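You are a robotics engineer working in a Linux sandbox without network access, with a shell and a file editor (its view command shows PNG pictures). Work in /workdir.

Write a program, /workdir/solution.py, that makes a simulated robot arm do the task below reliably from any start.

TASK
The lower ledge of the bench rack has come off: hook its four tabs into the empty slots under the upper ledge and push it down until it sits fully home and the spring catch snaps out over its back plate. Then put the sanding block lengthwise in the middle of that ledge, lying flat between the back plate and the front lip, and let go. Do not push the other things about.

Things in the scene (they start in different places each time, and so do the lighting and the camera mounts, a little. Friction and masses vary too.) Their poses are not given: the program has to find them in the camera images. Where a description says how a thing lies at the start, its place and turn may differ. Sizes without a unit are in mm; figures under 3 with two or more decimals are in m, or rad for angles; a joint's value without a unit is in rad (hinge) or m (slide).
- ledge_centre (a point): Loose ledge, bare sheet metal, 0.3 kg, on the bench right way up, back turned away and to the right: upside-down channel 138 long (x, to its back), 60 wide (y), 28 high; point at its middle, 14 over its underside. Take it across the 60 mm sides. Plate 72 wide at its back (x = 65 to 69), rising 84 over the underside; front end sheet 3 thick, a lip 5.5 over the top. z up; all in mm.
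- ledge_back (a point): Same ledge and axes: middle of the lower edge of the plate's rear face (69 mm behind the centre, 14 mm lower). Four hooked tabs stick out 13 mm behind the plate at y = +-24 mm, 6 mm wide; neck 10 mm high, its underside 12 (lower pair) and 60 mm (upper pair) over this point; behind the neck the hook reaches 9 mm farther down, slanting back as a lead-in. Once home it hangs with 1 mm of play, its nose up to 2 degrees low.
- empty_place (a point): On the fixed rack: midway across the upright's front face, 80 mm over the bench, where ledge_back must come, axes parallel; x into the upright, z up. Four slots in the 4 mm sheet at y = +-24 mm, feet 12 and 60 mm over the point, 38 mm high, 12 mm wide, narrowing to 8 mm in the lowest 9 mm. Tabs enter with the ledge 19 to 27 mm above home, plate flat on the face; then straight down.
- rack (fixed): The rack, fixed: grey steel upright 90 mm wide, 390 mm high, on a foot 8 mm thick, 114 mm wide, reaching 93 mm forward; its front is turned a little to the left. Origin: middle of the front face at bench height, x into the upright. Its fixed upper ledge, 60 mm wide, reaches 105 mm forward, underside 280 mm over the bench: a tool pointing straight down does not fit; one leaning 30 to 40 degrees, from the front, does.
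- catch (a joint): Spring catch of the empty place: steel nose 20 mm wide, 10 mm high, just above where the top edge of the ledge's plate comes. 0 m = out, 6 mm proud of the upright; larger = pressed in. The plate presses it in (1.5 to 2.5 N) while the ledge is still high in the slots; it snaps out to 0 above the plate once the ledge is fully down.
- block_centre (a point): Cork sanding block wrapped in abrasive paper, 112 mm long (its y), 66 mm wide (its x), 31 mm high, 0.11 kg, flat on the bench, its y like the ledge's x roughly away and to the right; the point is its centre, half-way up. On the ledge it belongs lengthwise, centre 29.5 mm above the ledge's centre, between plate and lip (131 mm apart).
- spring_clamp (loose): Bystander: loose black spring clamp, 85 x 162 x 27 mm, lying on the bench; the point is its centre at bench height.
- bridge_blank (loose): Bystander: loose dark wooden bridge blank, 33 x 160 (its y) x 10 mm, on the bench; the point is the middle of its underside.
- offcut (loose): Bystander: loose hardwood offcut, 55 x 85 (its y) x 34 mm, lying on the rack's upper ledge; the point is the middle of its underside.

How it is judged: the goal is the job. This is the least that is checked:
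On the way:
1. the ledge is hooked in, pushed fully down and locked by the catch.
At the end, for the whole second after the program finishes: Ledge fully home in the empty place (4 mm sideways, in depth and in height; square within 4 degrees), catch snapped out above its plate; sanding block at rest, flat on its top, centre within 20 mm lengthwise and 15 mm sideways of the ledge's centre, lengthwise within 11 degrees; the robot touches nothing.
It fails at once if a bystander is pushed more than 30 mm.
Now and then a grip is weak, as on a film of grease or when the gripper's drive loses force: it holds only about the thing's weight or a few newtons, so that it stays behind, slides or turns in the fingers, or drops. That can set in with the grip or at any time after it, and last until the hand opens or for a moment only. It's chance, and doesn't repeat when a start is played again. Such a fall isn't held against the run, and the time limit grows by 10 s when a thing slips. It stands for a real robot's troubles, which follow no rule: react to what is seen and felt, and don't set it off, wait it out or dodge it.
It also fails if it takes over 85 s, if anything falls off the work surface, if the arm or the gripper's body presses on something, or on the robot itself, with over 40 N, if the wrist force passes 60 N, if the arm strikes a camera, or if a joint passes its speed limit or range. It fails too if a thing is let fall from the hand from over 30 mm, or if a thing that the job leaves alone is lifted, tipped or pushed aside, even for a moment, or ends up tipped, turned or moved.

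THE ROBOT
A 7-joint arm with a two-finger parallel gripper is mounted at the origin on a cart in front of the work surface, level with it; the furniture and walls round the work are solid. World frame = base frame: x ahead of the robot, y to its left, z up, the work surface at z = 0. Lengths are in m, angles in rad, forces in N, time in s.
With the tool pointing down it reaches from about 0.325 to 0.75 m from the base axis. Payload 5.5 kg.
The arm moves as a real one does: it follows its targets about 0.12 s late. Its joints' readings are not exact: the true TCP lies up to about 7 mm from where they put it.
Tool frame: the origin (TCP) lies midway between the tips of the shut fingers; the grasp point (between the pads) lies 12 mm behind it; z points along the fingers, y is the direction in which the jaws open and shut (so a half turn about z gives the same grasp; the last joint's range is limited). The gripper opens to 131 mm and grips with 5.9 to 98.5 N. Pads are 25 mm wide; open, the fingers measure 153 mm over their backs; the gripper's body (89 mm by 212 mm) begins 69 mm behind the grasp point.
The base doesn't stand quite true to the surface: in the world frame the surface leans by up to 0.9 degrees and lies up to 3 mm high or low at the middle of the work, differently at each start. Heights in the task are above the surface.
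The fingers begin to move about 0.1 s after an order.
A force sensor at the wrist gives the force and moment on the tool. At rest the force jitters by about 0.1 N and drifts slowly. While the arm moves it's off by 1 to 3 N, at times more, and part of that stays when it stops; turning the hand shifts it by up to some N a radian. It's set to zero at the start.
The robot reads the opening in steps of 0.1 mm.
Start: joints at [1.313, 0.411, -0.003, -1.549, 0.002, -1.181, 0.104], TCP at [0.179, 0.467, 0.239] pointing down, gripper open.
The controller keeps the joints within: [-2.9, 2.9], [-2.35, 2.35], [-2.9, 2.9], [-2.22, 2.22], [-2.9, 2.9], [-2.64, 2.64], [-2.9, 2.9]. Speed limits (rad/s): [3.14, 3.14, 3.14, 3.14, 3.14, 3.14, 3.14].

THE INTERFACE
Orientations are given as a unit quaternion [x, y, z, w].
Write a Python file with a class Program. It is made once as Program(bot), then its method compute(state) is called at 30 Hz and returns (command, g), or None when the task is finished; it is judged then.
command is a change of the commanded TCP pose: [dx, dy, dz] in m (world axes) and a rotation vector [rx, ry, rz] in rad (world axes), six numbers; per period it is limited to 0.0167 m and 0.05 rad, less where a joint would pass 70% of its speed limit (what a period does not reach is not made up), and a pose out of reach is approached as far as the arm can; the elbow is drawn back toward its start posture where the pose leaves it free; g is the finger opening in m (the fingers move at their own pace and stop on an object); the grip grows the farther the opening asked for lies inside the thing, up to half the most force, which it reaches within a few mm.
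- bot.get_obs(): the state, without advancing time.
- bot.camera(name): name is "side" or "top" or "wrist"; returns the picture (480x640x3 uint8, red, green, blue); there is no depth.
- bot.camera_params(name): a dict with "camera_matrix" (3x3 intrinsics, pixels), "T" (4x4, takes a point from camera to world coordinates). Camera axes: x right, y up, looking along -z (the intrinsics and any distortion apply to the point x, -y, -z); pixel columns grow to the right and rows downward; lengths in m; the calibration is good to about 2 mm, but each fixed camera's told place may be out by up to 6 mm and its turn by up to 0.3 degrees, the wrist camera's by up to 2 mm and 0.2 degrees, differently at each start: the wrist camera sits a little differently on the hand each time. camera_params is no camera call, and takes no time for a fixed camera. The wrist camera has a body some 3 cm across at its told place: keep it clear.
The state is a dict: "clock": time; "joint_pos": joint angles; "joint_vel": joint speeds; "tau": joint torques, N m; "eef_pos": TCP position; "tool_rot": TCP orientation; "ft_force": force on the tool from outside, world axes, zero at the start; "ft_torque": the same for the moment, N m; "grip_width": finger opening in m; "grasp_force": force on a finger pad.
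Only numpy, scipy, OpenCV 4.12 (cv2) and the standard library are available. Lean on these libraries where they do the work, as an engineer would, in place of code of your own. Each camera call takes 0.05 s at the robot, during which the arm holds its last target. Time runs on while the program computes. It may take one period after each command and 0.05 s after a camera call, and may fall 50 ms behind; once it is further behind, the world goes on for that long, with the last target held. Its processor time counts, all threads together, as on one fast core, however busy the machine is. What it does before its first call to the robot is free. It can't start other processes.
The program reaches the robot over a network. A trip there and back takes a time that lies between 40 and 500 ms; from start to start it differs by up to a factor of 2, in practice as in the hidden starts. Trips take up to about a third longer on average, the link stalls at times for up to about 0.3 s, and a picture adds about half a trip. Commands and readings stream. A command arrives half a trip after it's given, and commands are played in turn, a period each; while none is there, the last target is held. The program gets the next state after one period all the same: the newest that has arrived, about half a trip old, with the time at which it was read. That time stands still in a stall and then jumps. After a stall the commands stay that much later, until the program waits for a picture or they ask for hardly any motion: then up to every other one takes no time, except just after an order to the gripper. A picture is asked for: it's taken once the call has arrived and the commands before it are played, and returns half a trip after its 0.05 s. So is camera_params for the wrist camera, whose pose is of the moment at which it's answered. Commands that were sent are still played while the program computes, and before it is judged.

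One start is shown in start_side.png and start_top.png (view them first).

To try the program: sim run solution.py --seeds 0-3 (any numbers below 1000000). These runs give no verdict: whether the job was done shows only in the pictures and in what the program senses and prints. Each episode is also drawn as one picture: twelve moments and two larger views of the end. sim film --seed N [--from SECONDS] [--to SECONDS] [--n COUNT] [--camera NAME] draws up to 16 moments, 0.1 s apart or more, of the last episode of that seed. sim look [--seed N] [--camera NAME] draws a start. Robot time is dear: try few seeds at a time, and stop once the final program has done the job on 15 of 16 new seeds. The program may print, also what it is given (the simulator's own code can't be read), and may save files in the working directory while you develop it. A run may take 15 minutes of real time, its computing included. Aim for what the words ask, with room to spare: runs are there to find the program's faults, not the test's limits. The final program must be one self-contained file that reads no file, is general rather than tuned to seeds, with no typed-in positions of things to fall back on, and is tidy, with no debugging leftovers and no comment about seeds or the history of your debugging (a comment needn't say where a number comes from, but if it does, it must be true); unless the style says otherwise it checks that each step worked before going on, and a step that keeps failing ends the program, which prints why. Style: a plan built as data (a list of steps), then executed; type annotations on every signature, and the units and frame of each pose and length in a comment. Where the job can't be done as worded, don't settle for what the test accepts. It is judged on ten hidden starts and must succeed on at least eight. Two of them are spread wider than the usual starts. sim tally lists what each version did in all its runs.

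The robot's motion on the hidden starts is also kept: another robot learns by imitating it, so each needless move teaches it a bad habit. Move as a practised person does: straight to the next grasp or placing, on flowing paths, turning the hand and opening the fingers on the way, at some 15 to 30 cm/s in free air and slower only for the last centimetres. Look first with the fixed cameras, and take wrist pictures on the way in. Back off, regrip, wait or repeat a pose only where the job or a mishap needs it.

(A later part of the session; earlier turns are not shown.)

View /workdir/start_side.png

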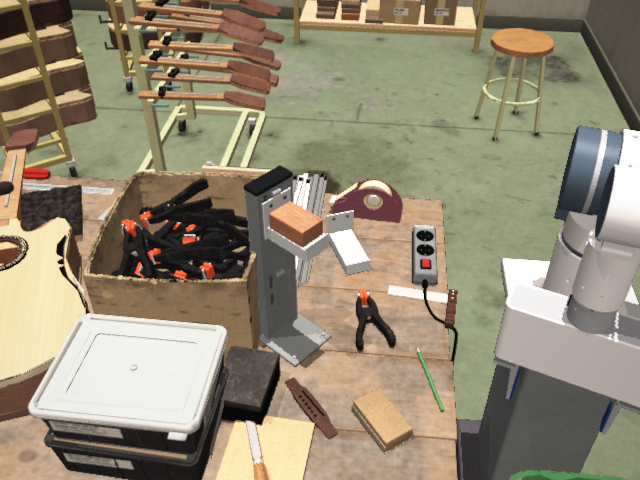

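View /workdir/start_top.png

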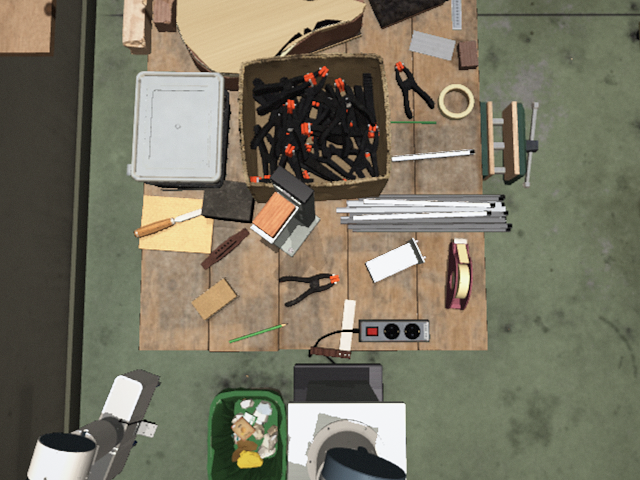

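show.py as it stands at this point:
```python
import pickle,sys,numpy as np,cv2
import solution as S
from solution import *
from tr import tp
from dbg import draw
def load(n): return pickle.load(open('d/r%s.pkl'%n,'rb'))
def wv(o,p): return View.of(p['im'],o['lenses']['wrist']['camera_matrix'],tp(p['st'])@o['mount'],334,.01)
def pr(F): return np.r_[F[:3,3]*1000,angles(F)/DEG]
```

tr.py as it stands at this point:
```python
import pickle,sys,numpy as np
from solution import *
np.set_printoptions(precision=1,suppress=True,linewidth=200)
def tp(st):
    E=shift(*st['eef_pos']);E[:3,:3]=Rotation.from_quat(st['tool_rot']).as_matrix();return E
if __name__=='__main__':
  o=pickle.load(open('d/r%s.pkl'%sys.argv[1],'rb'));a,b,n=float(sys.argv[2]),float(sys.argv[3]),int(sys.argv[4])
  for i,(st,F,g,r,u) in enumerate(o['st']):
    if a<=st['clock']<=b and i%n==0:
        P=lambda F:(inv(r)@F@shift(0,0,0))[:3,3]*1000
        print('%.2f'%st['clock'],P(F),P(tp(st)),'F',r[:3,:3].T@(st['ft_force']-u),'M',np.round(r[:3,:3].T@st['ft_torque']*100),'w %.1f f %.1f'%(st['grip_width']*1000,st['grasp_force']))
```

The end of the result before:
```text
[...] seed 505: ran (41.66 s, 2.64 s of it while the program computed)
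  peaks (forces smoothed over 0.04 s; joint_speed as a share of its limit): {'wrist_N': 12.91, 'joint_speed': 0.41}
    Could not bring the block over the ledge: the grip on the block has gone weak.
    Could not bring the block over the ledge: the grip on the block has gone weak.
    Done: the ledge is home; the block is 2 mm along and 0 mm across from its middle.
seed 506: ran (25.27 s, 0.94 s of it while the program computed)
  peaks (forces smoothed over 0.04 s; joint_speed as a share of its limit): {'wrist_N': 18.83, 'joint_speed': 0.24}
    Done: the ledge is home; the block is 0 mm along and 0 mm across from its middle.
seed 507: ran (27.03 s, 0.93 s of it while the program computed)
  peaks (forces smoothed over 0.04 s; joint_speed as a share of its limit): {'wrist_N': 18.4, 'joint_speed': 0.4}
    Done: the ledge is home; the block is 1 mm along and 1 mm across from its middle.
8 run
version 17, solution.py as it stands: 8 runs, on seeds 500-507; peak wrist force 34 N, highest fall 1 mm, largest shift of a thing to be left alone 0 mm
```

```bash
cd /workdir && sim film --seed 505 --from 16 --to 38 --n 16 --camera wrist; cp $(ls -t pics/part_*_505.png | head -1) p505.png; sim run solution.py --seeds 508-515 2>&1 | grep -v "drawn\|printed"; sim tally | tail -1
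```

View /workdir/p505.png

```text
picture: /workdir/pics/part_9_505.png
seed 508: ran (28.43 s, 1.48 s of it while the program computed)
  peaks (forces smoothed over 0.04 s; joint_speed as a share of its limit): {'wrist_N': 22.62, 'joint_speed': 0.41}
    Could not push the ledge home: the ledge is not fully down.
    Done: the ledge is home; the block is 2 mm along and 0 mm across from its middle.
seed 509: ran (46.05 s, 4.53 s of it while the program computed)
  peaks (forces smoothed over 0.04 s; joint_speed as a share of its limit): {'wrist_N': 14.25, 'joint_speed': 0.4}
    Could not hook the tabs in: the tabs missed the slots, or something blocks them.
    Could not push the ledge home: the ledge is not fully down.
    Could not hook the tabs in: the tabs missed the slots, or something blocks them.
    Could not hook the tabs in: the tabs missed the slots, or something blocks them.
    Could not hook the tabs in: the tabs missed the slots, or something blocks them.
    Giving up: the step 'hook the tabs in' has failed 4 times.
seed 510: ran (25.3 s, 0.96 s of it while the program computed)
  peaks (forces smoothed over 0.04 s; joint_speed as a share of its limit): {'wrist_N': 38.08, 'joint_speed': 0.33}
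    Done: the ledge is home; the block is 0 mm along and 0 mm across from its middle.
seed 511: ran (24.09 s, 0.98 s of it while the program computed)
  peaks (forces smoothed over 0.04 s; joint_speed as a share of its limit): {'wrist_N': 14.67, 'joint_speed': 0.27}
    Done: the ledge is home; the block is 1 mm along and 1 mm across from its middle.
seed 512: ran (27.34 s, 1.75 s of it while the program computed)
  peaks (forces smoothed over 0.04 s; joint_speed as a share of its limit): {'wrist_N': 12.93, 'joint_speed': 0.27}
    Could not push the ledge home: the ledge is not fully down.
    Done: the ledge is home; the block is 0 mm along and 0 mm across from its middle.
seed 513: ran (24.26 s, 0.97 s of it while the program computed)
  peaks (forces smoothed over 0.04 s; joint_speed as a share of its limit): {'wrist_N': 24.42, 'joint_speed': 0.29}
    Done: the ledge is home; the block is 0 mm along and 1 mm across from its middle.
seed 514: ran (27.15 s, 1.06 s of it while the program computed)
  peaks (forces smoothed over 0.04 s; joint_speed as a share of its limit): {'wrist_N': 37.14, 'joint_speed': 0.33}
    Done: the ledge is home; the block is 1 mm along and 0 mm across from its middle.
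seed 515: ran (26.55 s, 0.94 s of it while the program computed)
  peaks (forces smoothed over 0.04 s; joint_speed as a share of its limit): {'wrist_N': 21.05, 'joint_speed': 0.4}
    Done: the ledge is home; the block is 2 mm along and 1 mm across from its middle.
8 run
version 17, solution.py as it stands: 16 runs, on seeds 500-515; peak wrist force 38 N, highest fall 25 mm, largest shift of a thing to be left alone 0 mm
```

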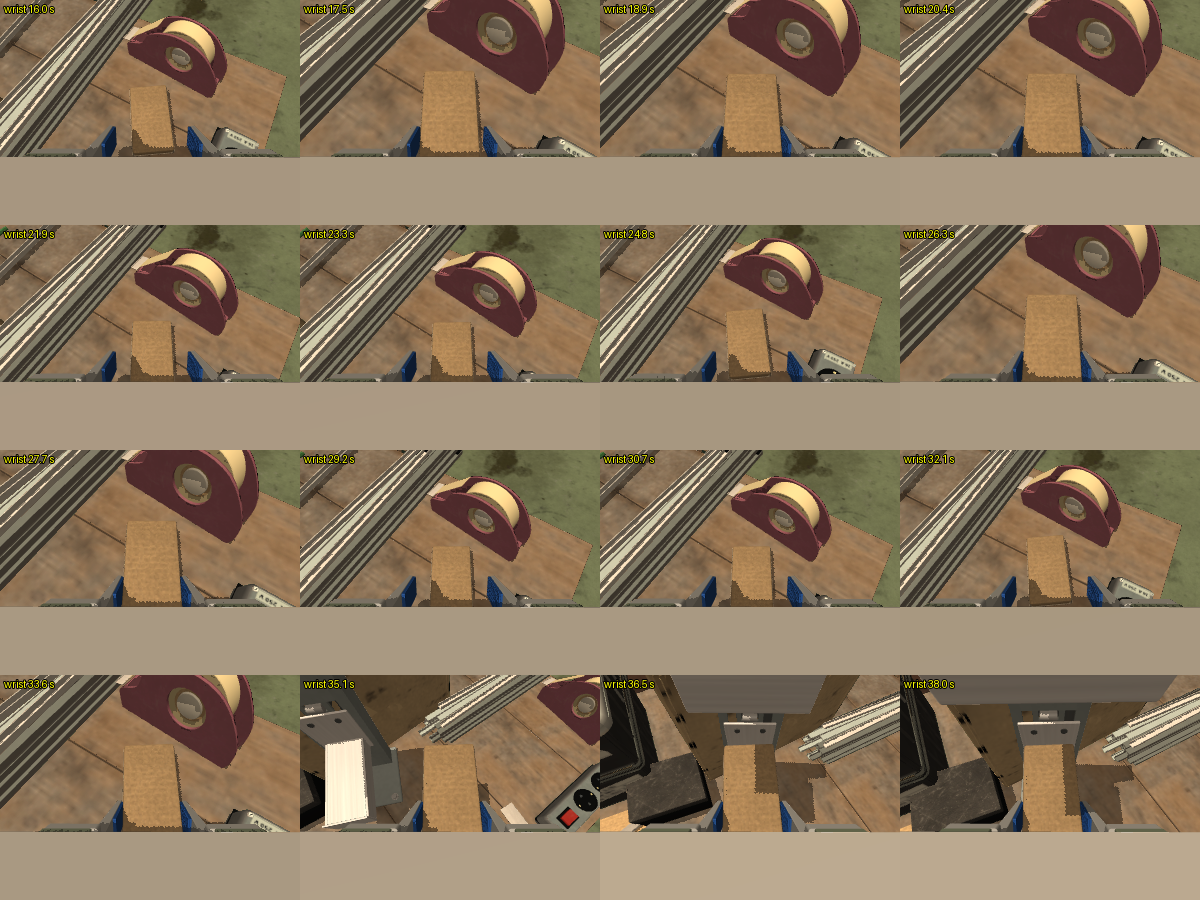

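```bash
cd /workdir && cp $(ls -t pics/film_*_509.png | head -1) f509.png; python - <<'E'
import cv2,glob,os,subprocess,numpy as np,re
T={500:25.11,501:25.25,502:25.27,503:34.88,504:26.51,505:41.66,506:25.27,507:27.03,508:28.43,510:25.3,511:24.09,512:27.34,513:24.26,514:27.15,515:26.55}
ends=[];catch=[]
for s,t in T.items():
    im=cv2.imread(max(glob.glob('pics/film_*_%d.png'%s),key=os.path.getmtime))[675:1000,170:430].copy()
    out=subprocess.run(f'sim film --seed {s} --from {t-5.4:.1f} --to {t-5.3:.1f} --n 1 --camera wrist',shell=True,capture_output=True,text=True).stdout
    p=cv2.imread(re.search(r'/workdir\S+png',out).group());h,w=p.shape[:2]
    c=cv2.resize(p[int(h*.08):int(h*.36),int(w*.36):int(w*.64)],(260,195),interpolation=cv2.INTER_CUBIC);c=(255*(c/255.)**.7).astype(np.uint8)
    cv2.putText(im,str(s),(5,20),0,.7,(0,255,255),2);ends.append(np.vstack([c,im]))
print(p.shape)
cv2.imwrite('v.png',np.vstack([np.hstack(ends[i:i+5]) for i in (0,5,10)]))
E
```

View /workdir/v.png

View /workdir/f509.png

```text
(450, 1200, 3)
```

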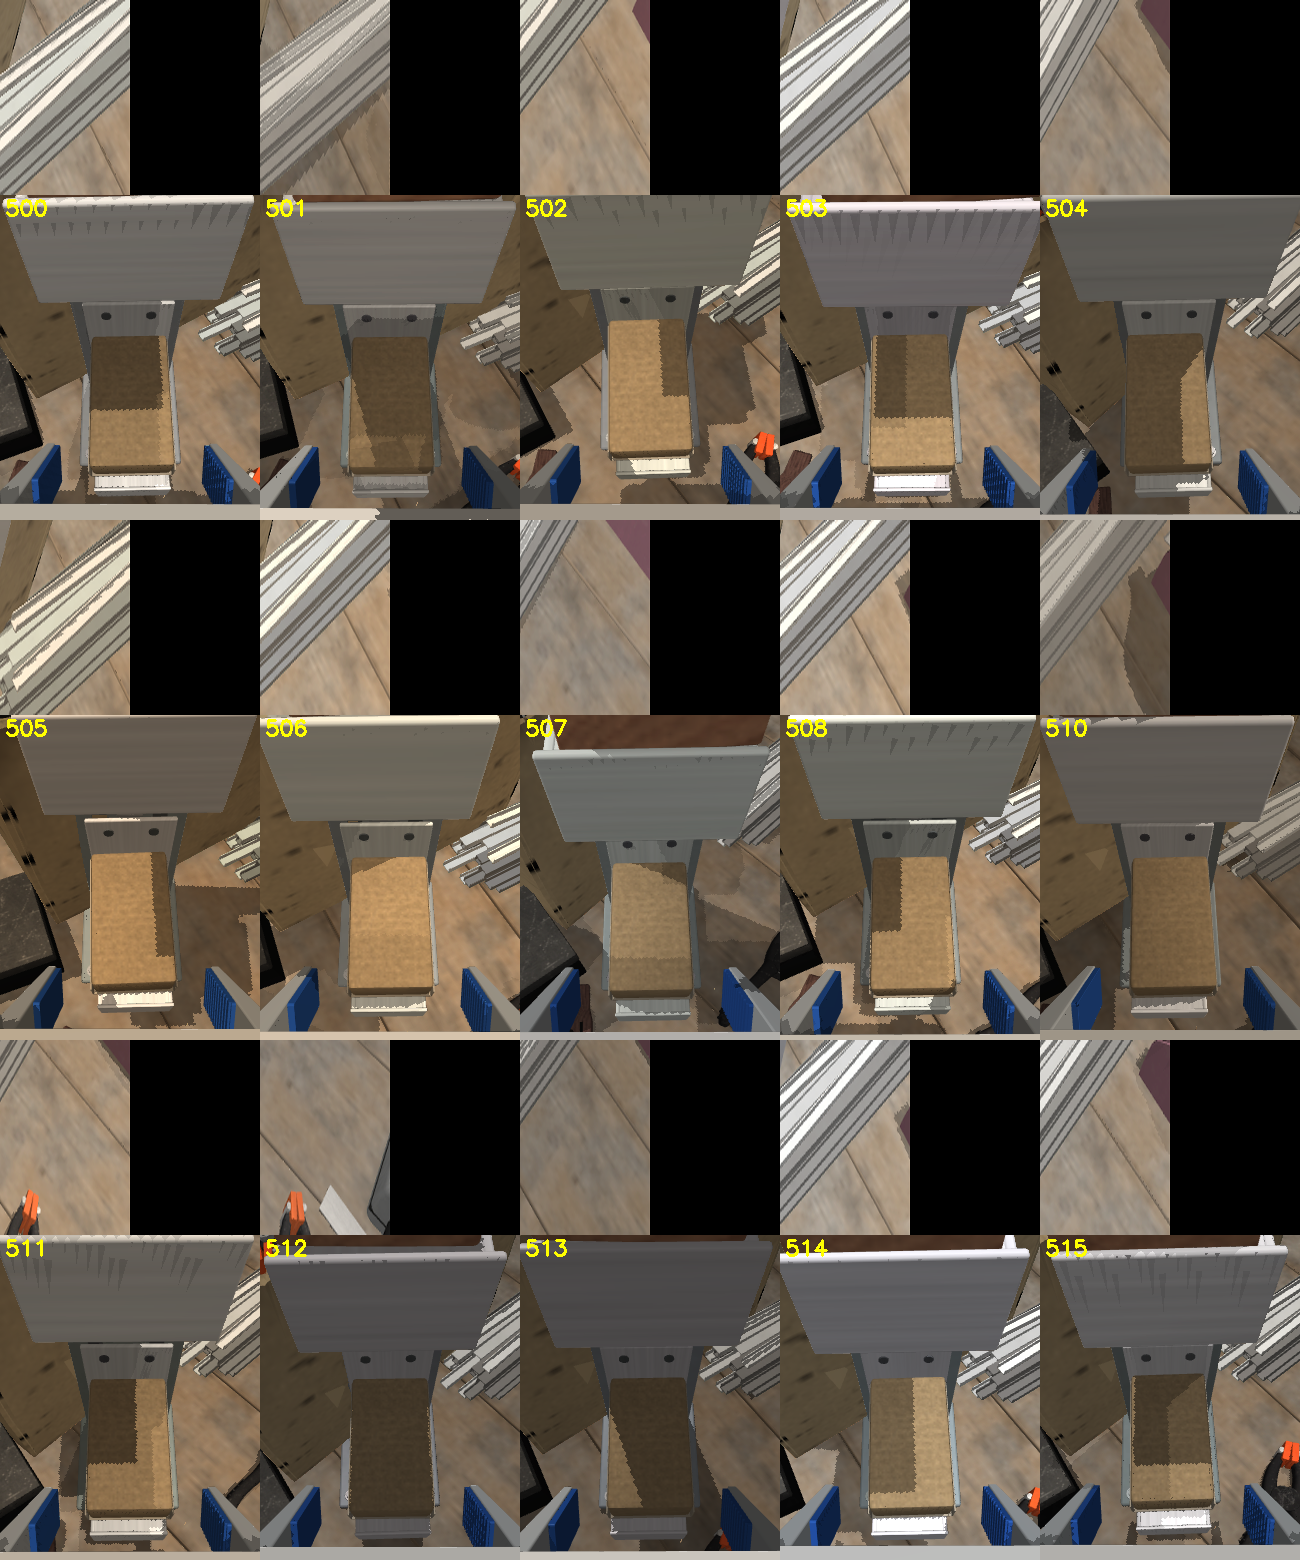

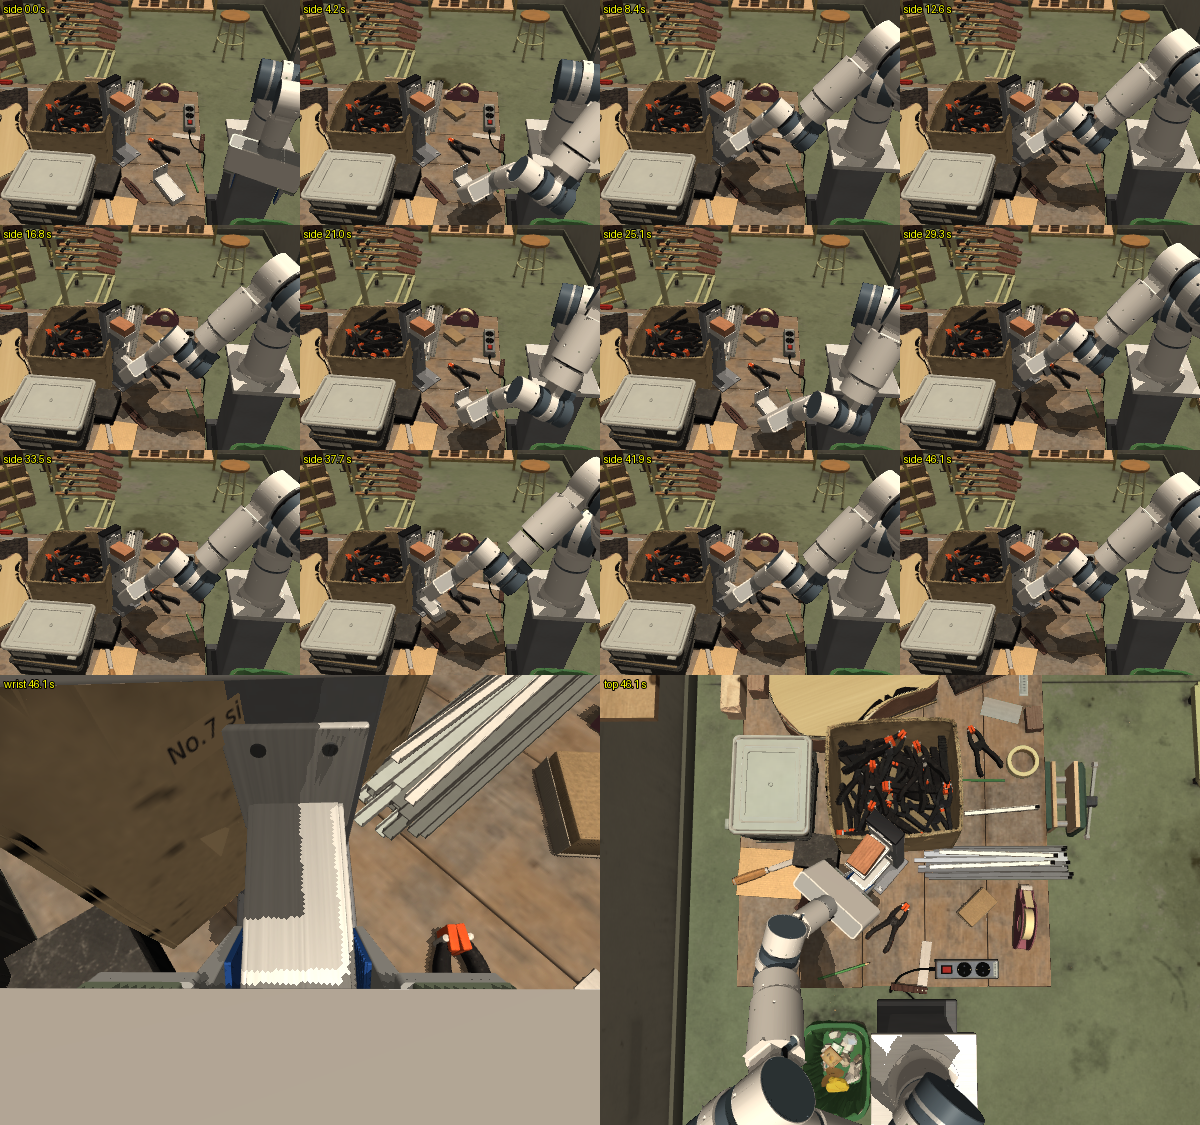

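```bash
cd /workdir && python - <<'E'
import cv2,glob,os,subprocess,numpy as np,re
T={500:25.11,501:25.25,502:25.27,503:34.88,504:26.51,505:41.66,506:25.27,507:27.03,508:28.43,510:25.3,511:24.09,512:27.34,513:24.26,514:27.15,515:26.55}
ends=[]
for s,t in T.items():
    out=subprocess.run(f'sim film --seed {s} --from {t-4.8:.1f} --to {t-4.7:.1f} --n 1 --camera wrist',shell=True,capture_output=True,text=True).stdout
    p=cv2.imread(re.search(r'/workdir\S+png',out).group())
    c=cv2.resize(p[45:165,220:380],(320,240),interpolation=cv2.INTER_CUBIC);c=(255*(c/255.)**.6).astype(np.uint8)
    cv2.putText(c,str(s),(5,20),0,.7,(0,255,255),2);ends.append(c)
cv2.imwrite('v.png',np.vstack([np.hstack(ends[i:i+5]) for i in (0,5,10)]))
E
sim film --seed 509 --from 33 --to 42 --n 16 --camera side; cp $(ls -t pics/part_*_509.png | head -1) p509.png
sim run dev.py --seeds 510,514 | grep -v drawn; python - <<'E'
from show import *
import glob,os
np.set_printoptions(precision=1,linewidth=200,suppress=True)
for f in sorted(glob.glob('d/r*.pkl'),key=os.path.getmtime)[-2:]:
    o=load(f[3:-4]);print(f)
    for i,(st,F,g,r,u) in enumerate(o['st']):
        if np.linalg.norm(st['ft_force'])>17 and i%2==0: print('%.2f'%st['clock'],(inv(r)@F)[:3,3]*1e3,(inv(r)@tp(st))[:3,3]*1e3,r[:3,:3].T@st['ft_force'],'w %.1f f %.1f'%(st['grip_width']*1e3,st['grasp_force']))
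E
```

View /workdir/v.png

View /workdir/p509.png

```text
picture: /workdir/pics/part_40_509.png
seed 510: ran (25.24 s, 0.99 s of it while the program computed)
  peaks (forces smoothed over 0.04 s; joint_speed as a share of its limit): {'wrist_N': 37.15, 'joint_speed': 0.32}
  printed:
    d/r86924.pkl
    0.1 survey the bench
       rack 0.55
       ledge 0.77 [486.  -60.2  14.2] -46.0
       block 0.69 [430.6 336.2  15. ] -59.0
    0.9 reach for the ledge
       see the ledge 0.78 [ 11.7 -11.4  -2.4  -0.4  -0.1   0.1]
    4.2 grasp the ledge
       grasp 0.060165 48.632647213767086
    5.8 bring the ledge before the slots
       load [80.1 65.1 67.2 59.1 64.4]
       see the ledge where it was gripped 0.71 [ 1.1 -1.2 -0.9  0.1  0.6  2.1]
       see the slots 0.68 [ 4.7  0.2 -1.6 -0.5  0.1 -0. ]
    8.4 hook the tabs in
       hook [-0.8 -0.8 23.4]
    11.1 push the ledge home
       see the ledge where it was gripped 0.79 [ 0.6 -0.1  0.5 -0.3 -2.   0.1]
       see the slots 0.71 [ 0.2 -1.3 -0.3 -0.1 -0.  -0. ]
       home [ 0.7  0.8 -0.7] [ 0.1 -2.1  0. ]
    13.7 let go of the ledge
    14.1 reach for the block
       see the block 0.72 [ 2.3  3.5 -4.9 -0.  -0.4  0.3]
    16.3 grasp the block
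       grasp 0.063945 48.98458279130864
    17.9 bring the block over the ledge
       see the block where it was gripped 0.73 [ 0.4 -1.7  0.3 -0.   0.   0.4]
       see the ledge 0.85 [ 0.5 -2.5 -1.5  0.1  0.1 -0.2]
    20.3 lay the block down
       lay -2.4242614751447387
    22.1 let go of the block
    22.4 withdraw and inspect
       see the block on the ledge 0.80 [-0.4  0.2  0.4 -0.3  1.4  0.7]
    Done: the ledge is home; the block is 0 mm along and 0 mm across from its middle.
seed 514: ran (27.17 s, 1.02 s of it while the program computed)
  peaks (forces smoothed over 0.04 s; joint_speed as a share of its limit): {'wrist_N': 34.54, 'joint_speed': 0.33}
  printed:
    d/r3939.pkl
    0.1 survey the bench
       rack 0.61
       ledge 0.73 [ 497.5 -134.4   14. ] -48.0
       block 0.67 [429.1 287.7  13.7] -60.0
    1.1 reach for the ledge
       see the ledge 0.86 [ 3.2 -8.6  0.  -0.2 -0.4  0.3]
    4.6 grasp the ledge
       grasp 0.05985 48.96998815805546
    6.2 bring the ledge before the slots
       load [65.5 55.7 49.1 47.9 51.7]
       see the ledge where it was gripped 0.88 [ 0.9 -0.5  0.5 -0.2  0.1  1.3]
       see the slots 0.71 [ 2.6 -0.5 -0.2 -0.4  0.   0.2]
    9.2 hook the tabs in
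       hook [-0.6  0.2 23.5]
    11.9 push the ledge home
       see the ledge where it was gripped 0.87 [ 0.1 -0.2  1.2 -0.3 -2.2 -0.3]
       see the slots 0.68 [-0.6 -1.   0.5 -0.2 -0.2 -0.1]
       home [ 1.5  0.1 -1.4] [-0.1 -2.1 -0.1]
    14.7 let go of the ledge
    15.2 reach for the block
       see the block 0.64 [ 2.6  0.6 -3.4 -0.  -0.6 -0.1]
    17.4 grasp the block
       grasp 0.063945 48.98987759152078
    19.2 bring the block over the ledge
       see the block where it was gripped 0.65 [ 0.3 -0.4 -1.9 -0.   0.   1. ]
       see the ledge 0.85 [ 1.  -2.4 -1.8  0.1  0.2 -0.2]
    21.6 lay the block down
       lay -2.9156221411200938
    23.8 let go of the block
    24.2 withdraw and inspect
       see the block on the ledge 0.79 [-0.1 -0.   0.7 -0.2  1.2  0.7]
    Done: the ledge is home; the block is 0 mm along and 0 mm across from its middle.
2 run
d/r3939.pkl
14.93 [-91.    1.5  87.1] [-91.    1.5  87.1] [-19.7  -4.2  18.7] w 59.9 f 49.1
15.02 [-91.    1.5  87.1] [-90.9   1.5  87.1] [-19.7  -4.2  18.6] w 59.9 f 49.1
15.08 [-91.    1.5  87.1] [-91.    1.5  87.1] [-19.7  -4.3  18.6] w 59.9 f 49.1
15.15 [-91.    1.5  87.1] [-91.    1.5  87.1] [-19.4  -4.2  18.9] w 59.9 f 49.1
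24.02 [-90.9  -1.6 117.7] [-89.5  -1.  117.1] [-4.3 -1.8 19.1] w 63.9 f 48.9
24.08 [-90.9  -1.6 117.7] [-89.   -0.9 116.9] [-5.3 -1.9 23.4] w 63.9 f 48.9
24.14 [-90.9  -1.6 117.7] [-89.   -0.9 117. ] [-0.4 -1.8 17.4] w 63.9 f 48.9
d/r86924.pkl
13.31 [-91.7   2.1  90.4] [-91.9   1.8  90.3] [-16.2  -4.    8.2] w 60.2 f 48.6
13.38 [-92.    3.   90.1] [-92.    3.   90.4] [-21.5  -5.4  14.6] w 60.2 f 48.6
13.89 [-92.    3.   90.1] [-92.    3.   90.1] [-28.9  -7.7  23.2] w 60.2 f 48.5
13.97 [-92.    3.   90.1] [-92.    3.   90.1] [-29.   -7.6  23.2] w 60.2 f 48.5
14.03 [-92.    3.   90.1] [-92.    3.   90.1] [-28.9  -7.6  23.1] w 60.2 f 48.5
14.09 [-92.    3.   90.1] [-92.    3.1  90.2] [-16.3  -6.5  12.7] w 60.5 f 10.9
22.32 [-91.   -0.6 117.3] [-89.6  -0.3 116.8] [-4.3 -2.2 16.9] w 63.9 f 48.9
```

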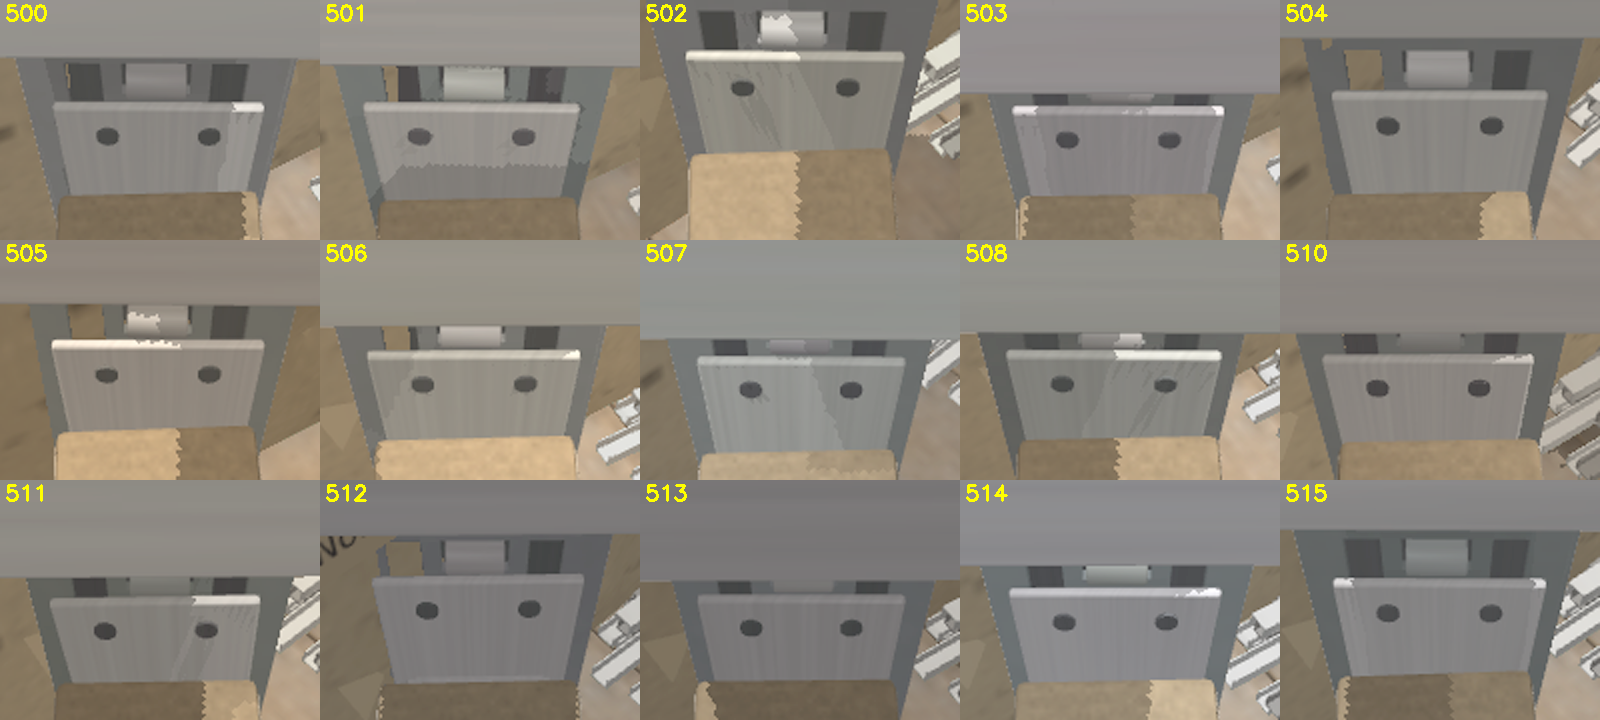

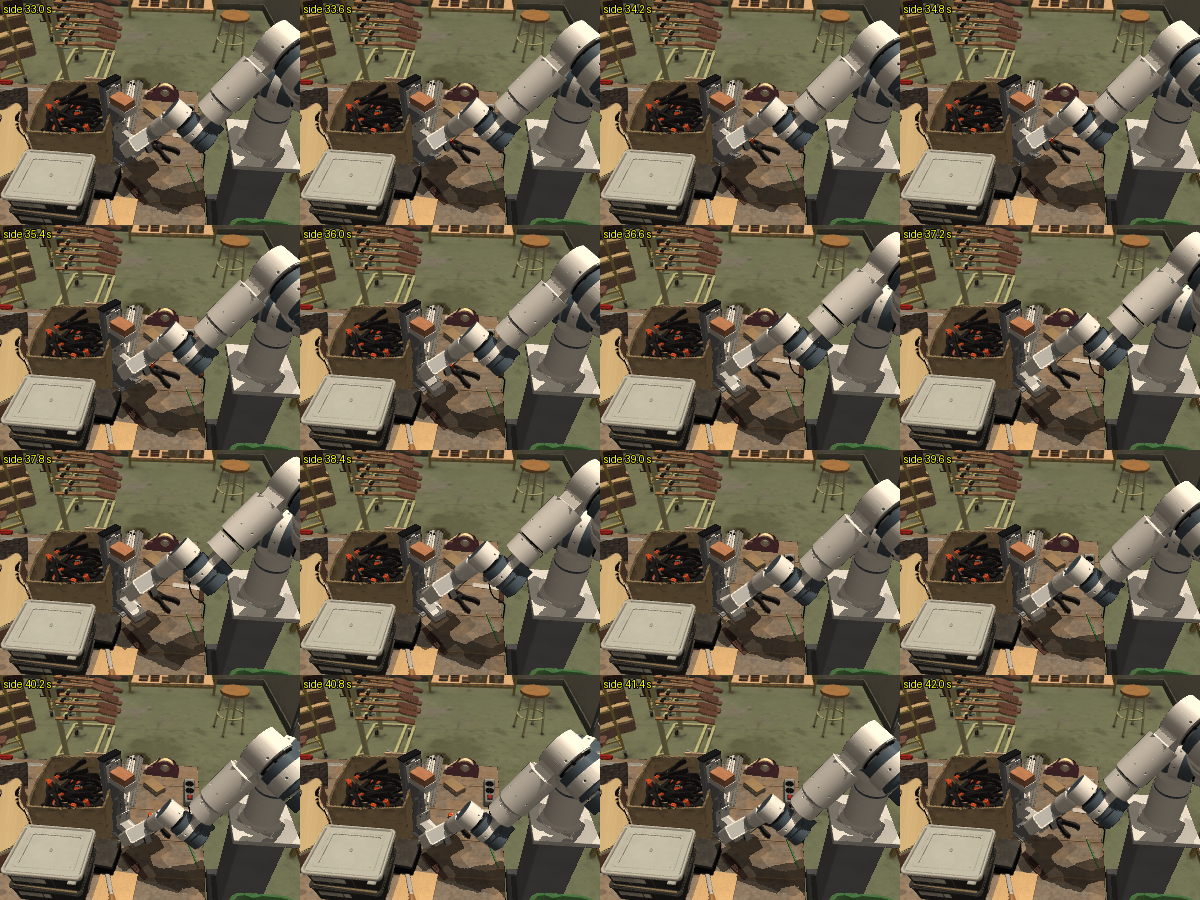

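```bash
cd /workdir && python - <<'E'
import ast
t=ast.parse(open('solution.py').read())
print('unannotated:',[n.name for n in ast.walk(t) if isinstance(n,ast.FunctionDef) and (n.returns is None or any(a.annotation is None and a.arg not in('self','cls') for a in n.args.args+([n.args.vararg] if n.args.vararg else [])))])
E
grep -n -i "print(\|open(\|seed\|dbg\|pickle" solution.py; sim tally | grep "as it stands"
```

```text
unannotated: []
1141:                print(f"Done: the ledge is home; the block is {along:.0f} mm along and {across:.0f} mm across "
1145:                print(f"Could not {step.name}: {failure}.")
1150:                    print(f"Giving up: the step '{step.name}' has failed {MAX_FAILURES} times.")
version 17, solution.py as it stands: 16 runs, on seeds 500-515; peak wrist force 38 N, highest fall 25 mm, largest shift of a thing to be left alone 0 mm
```

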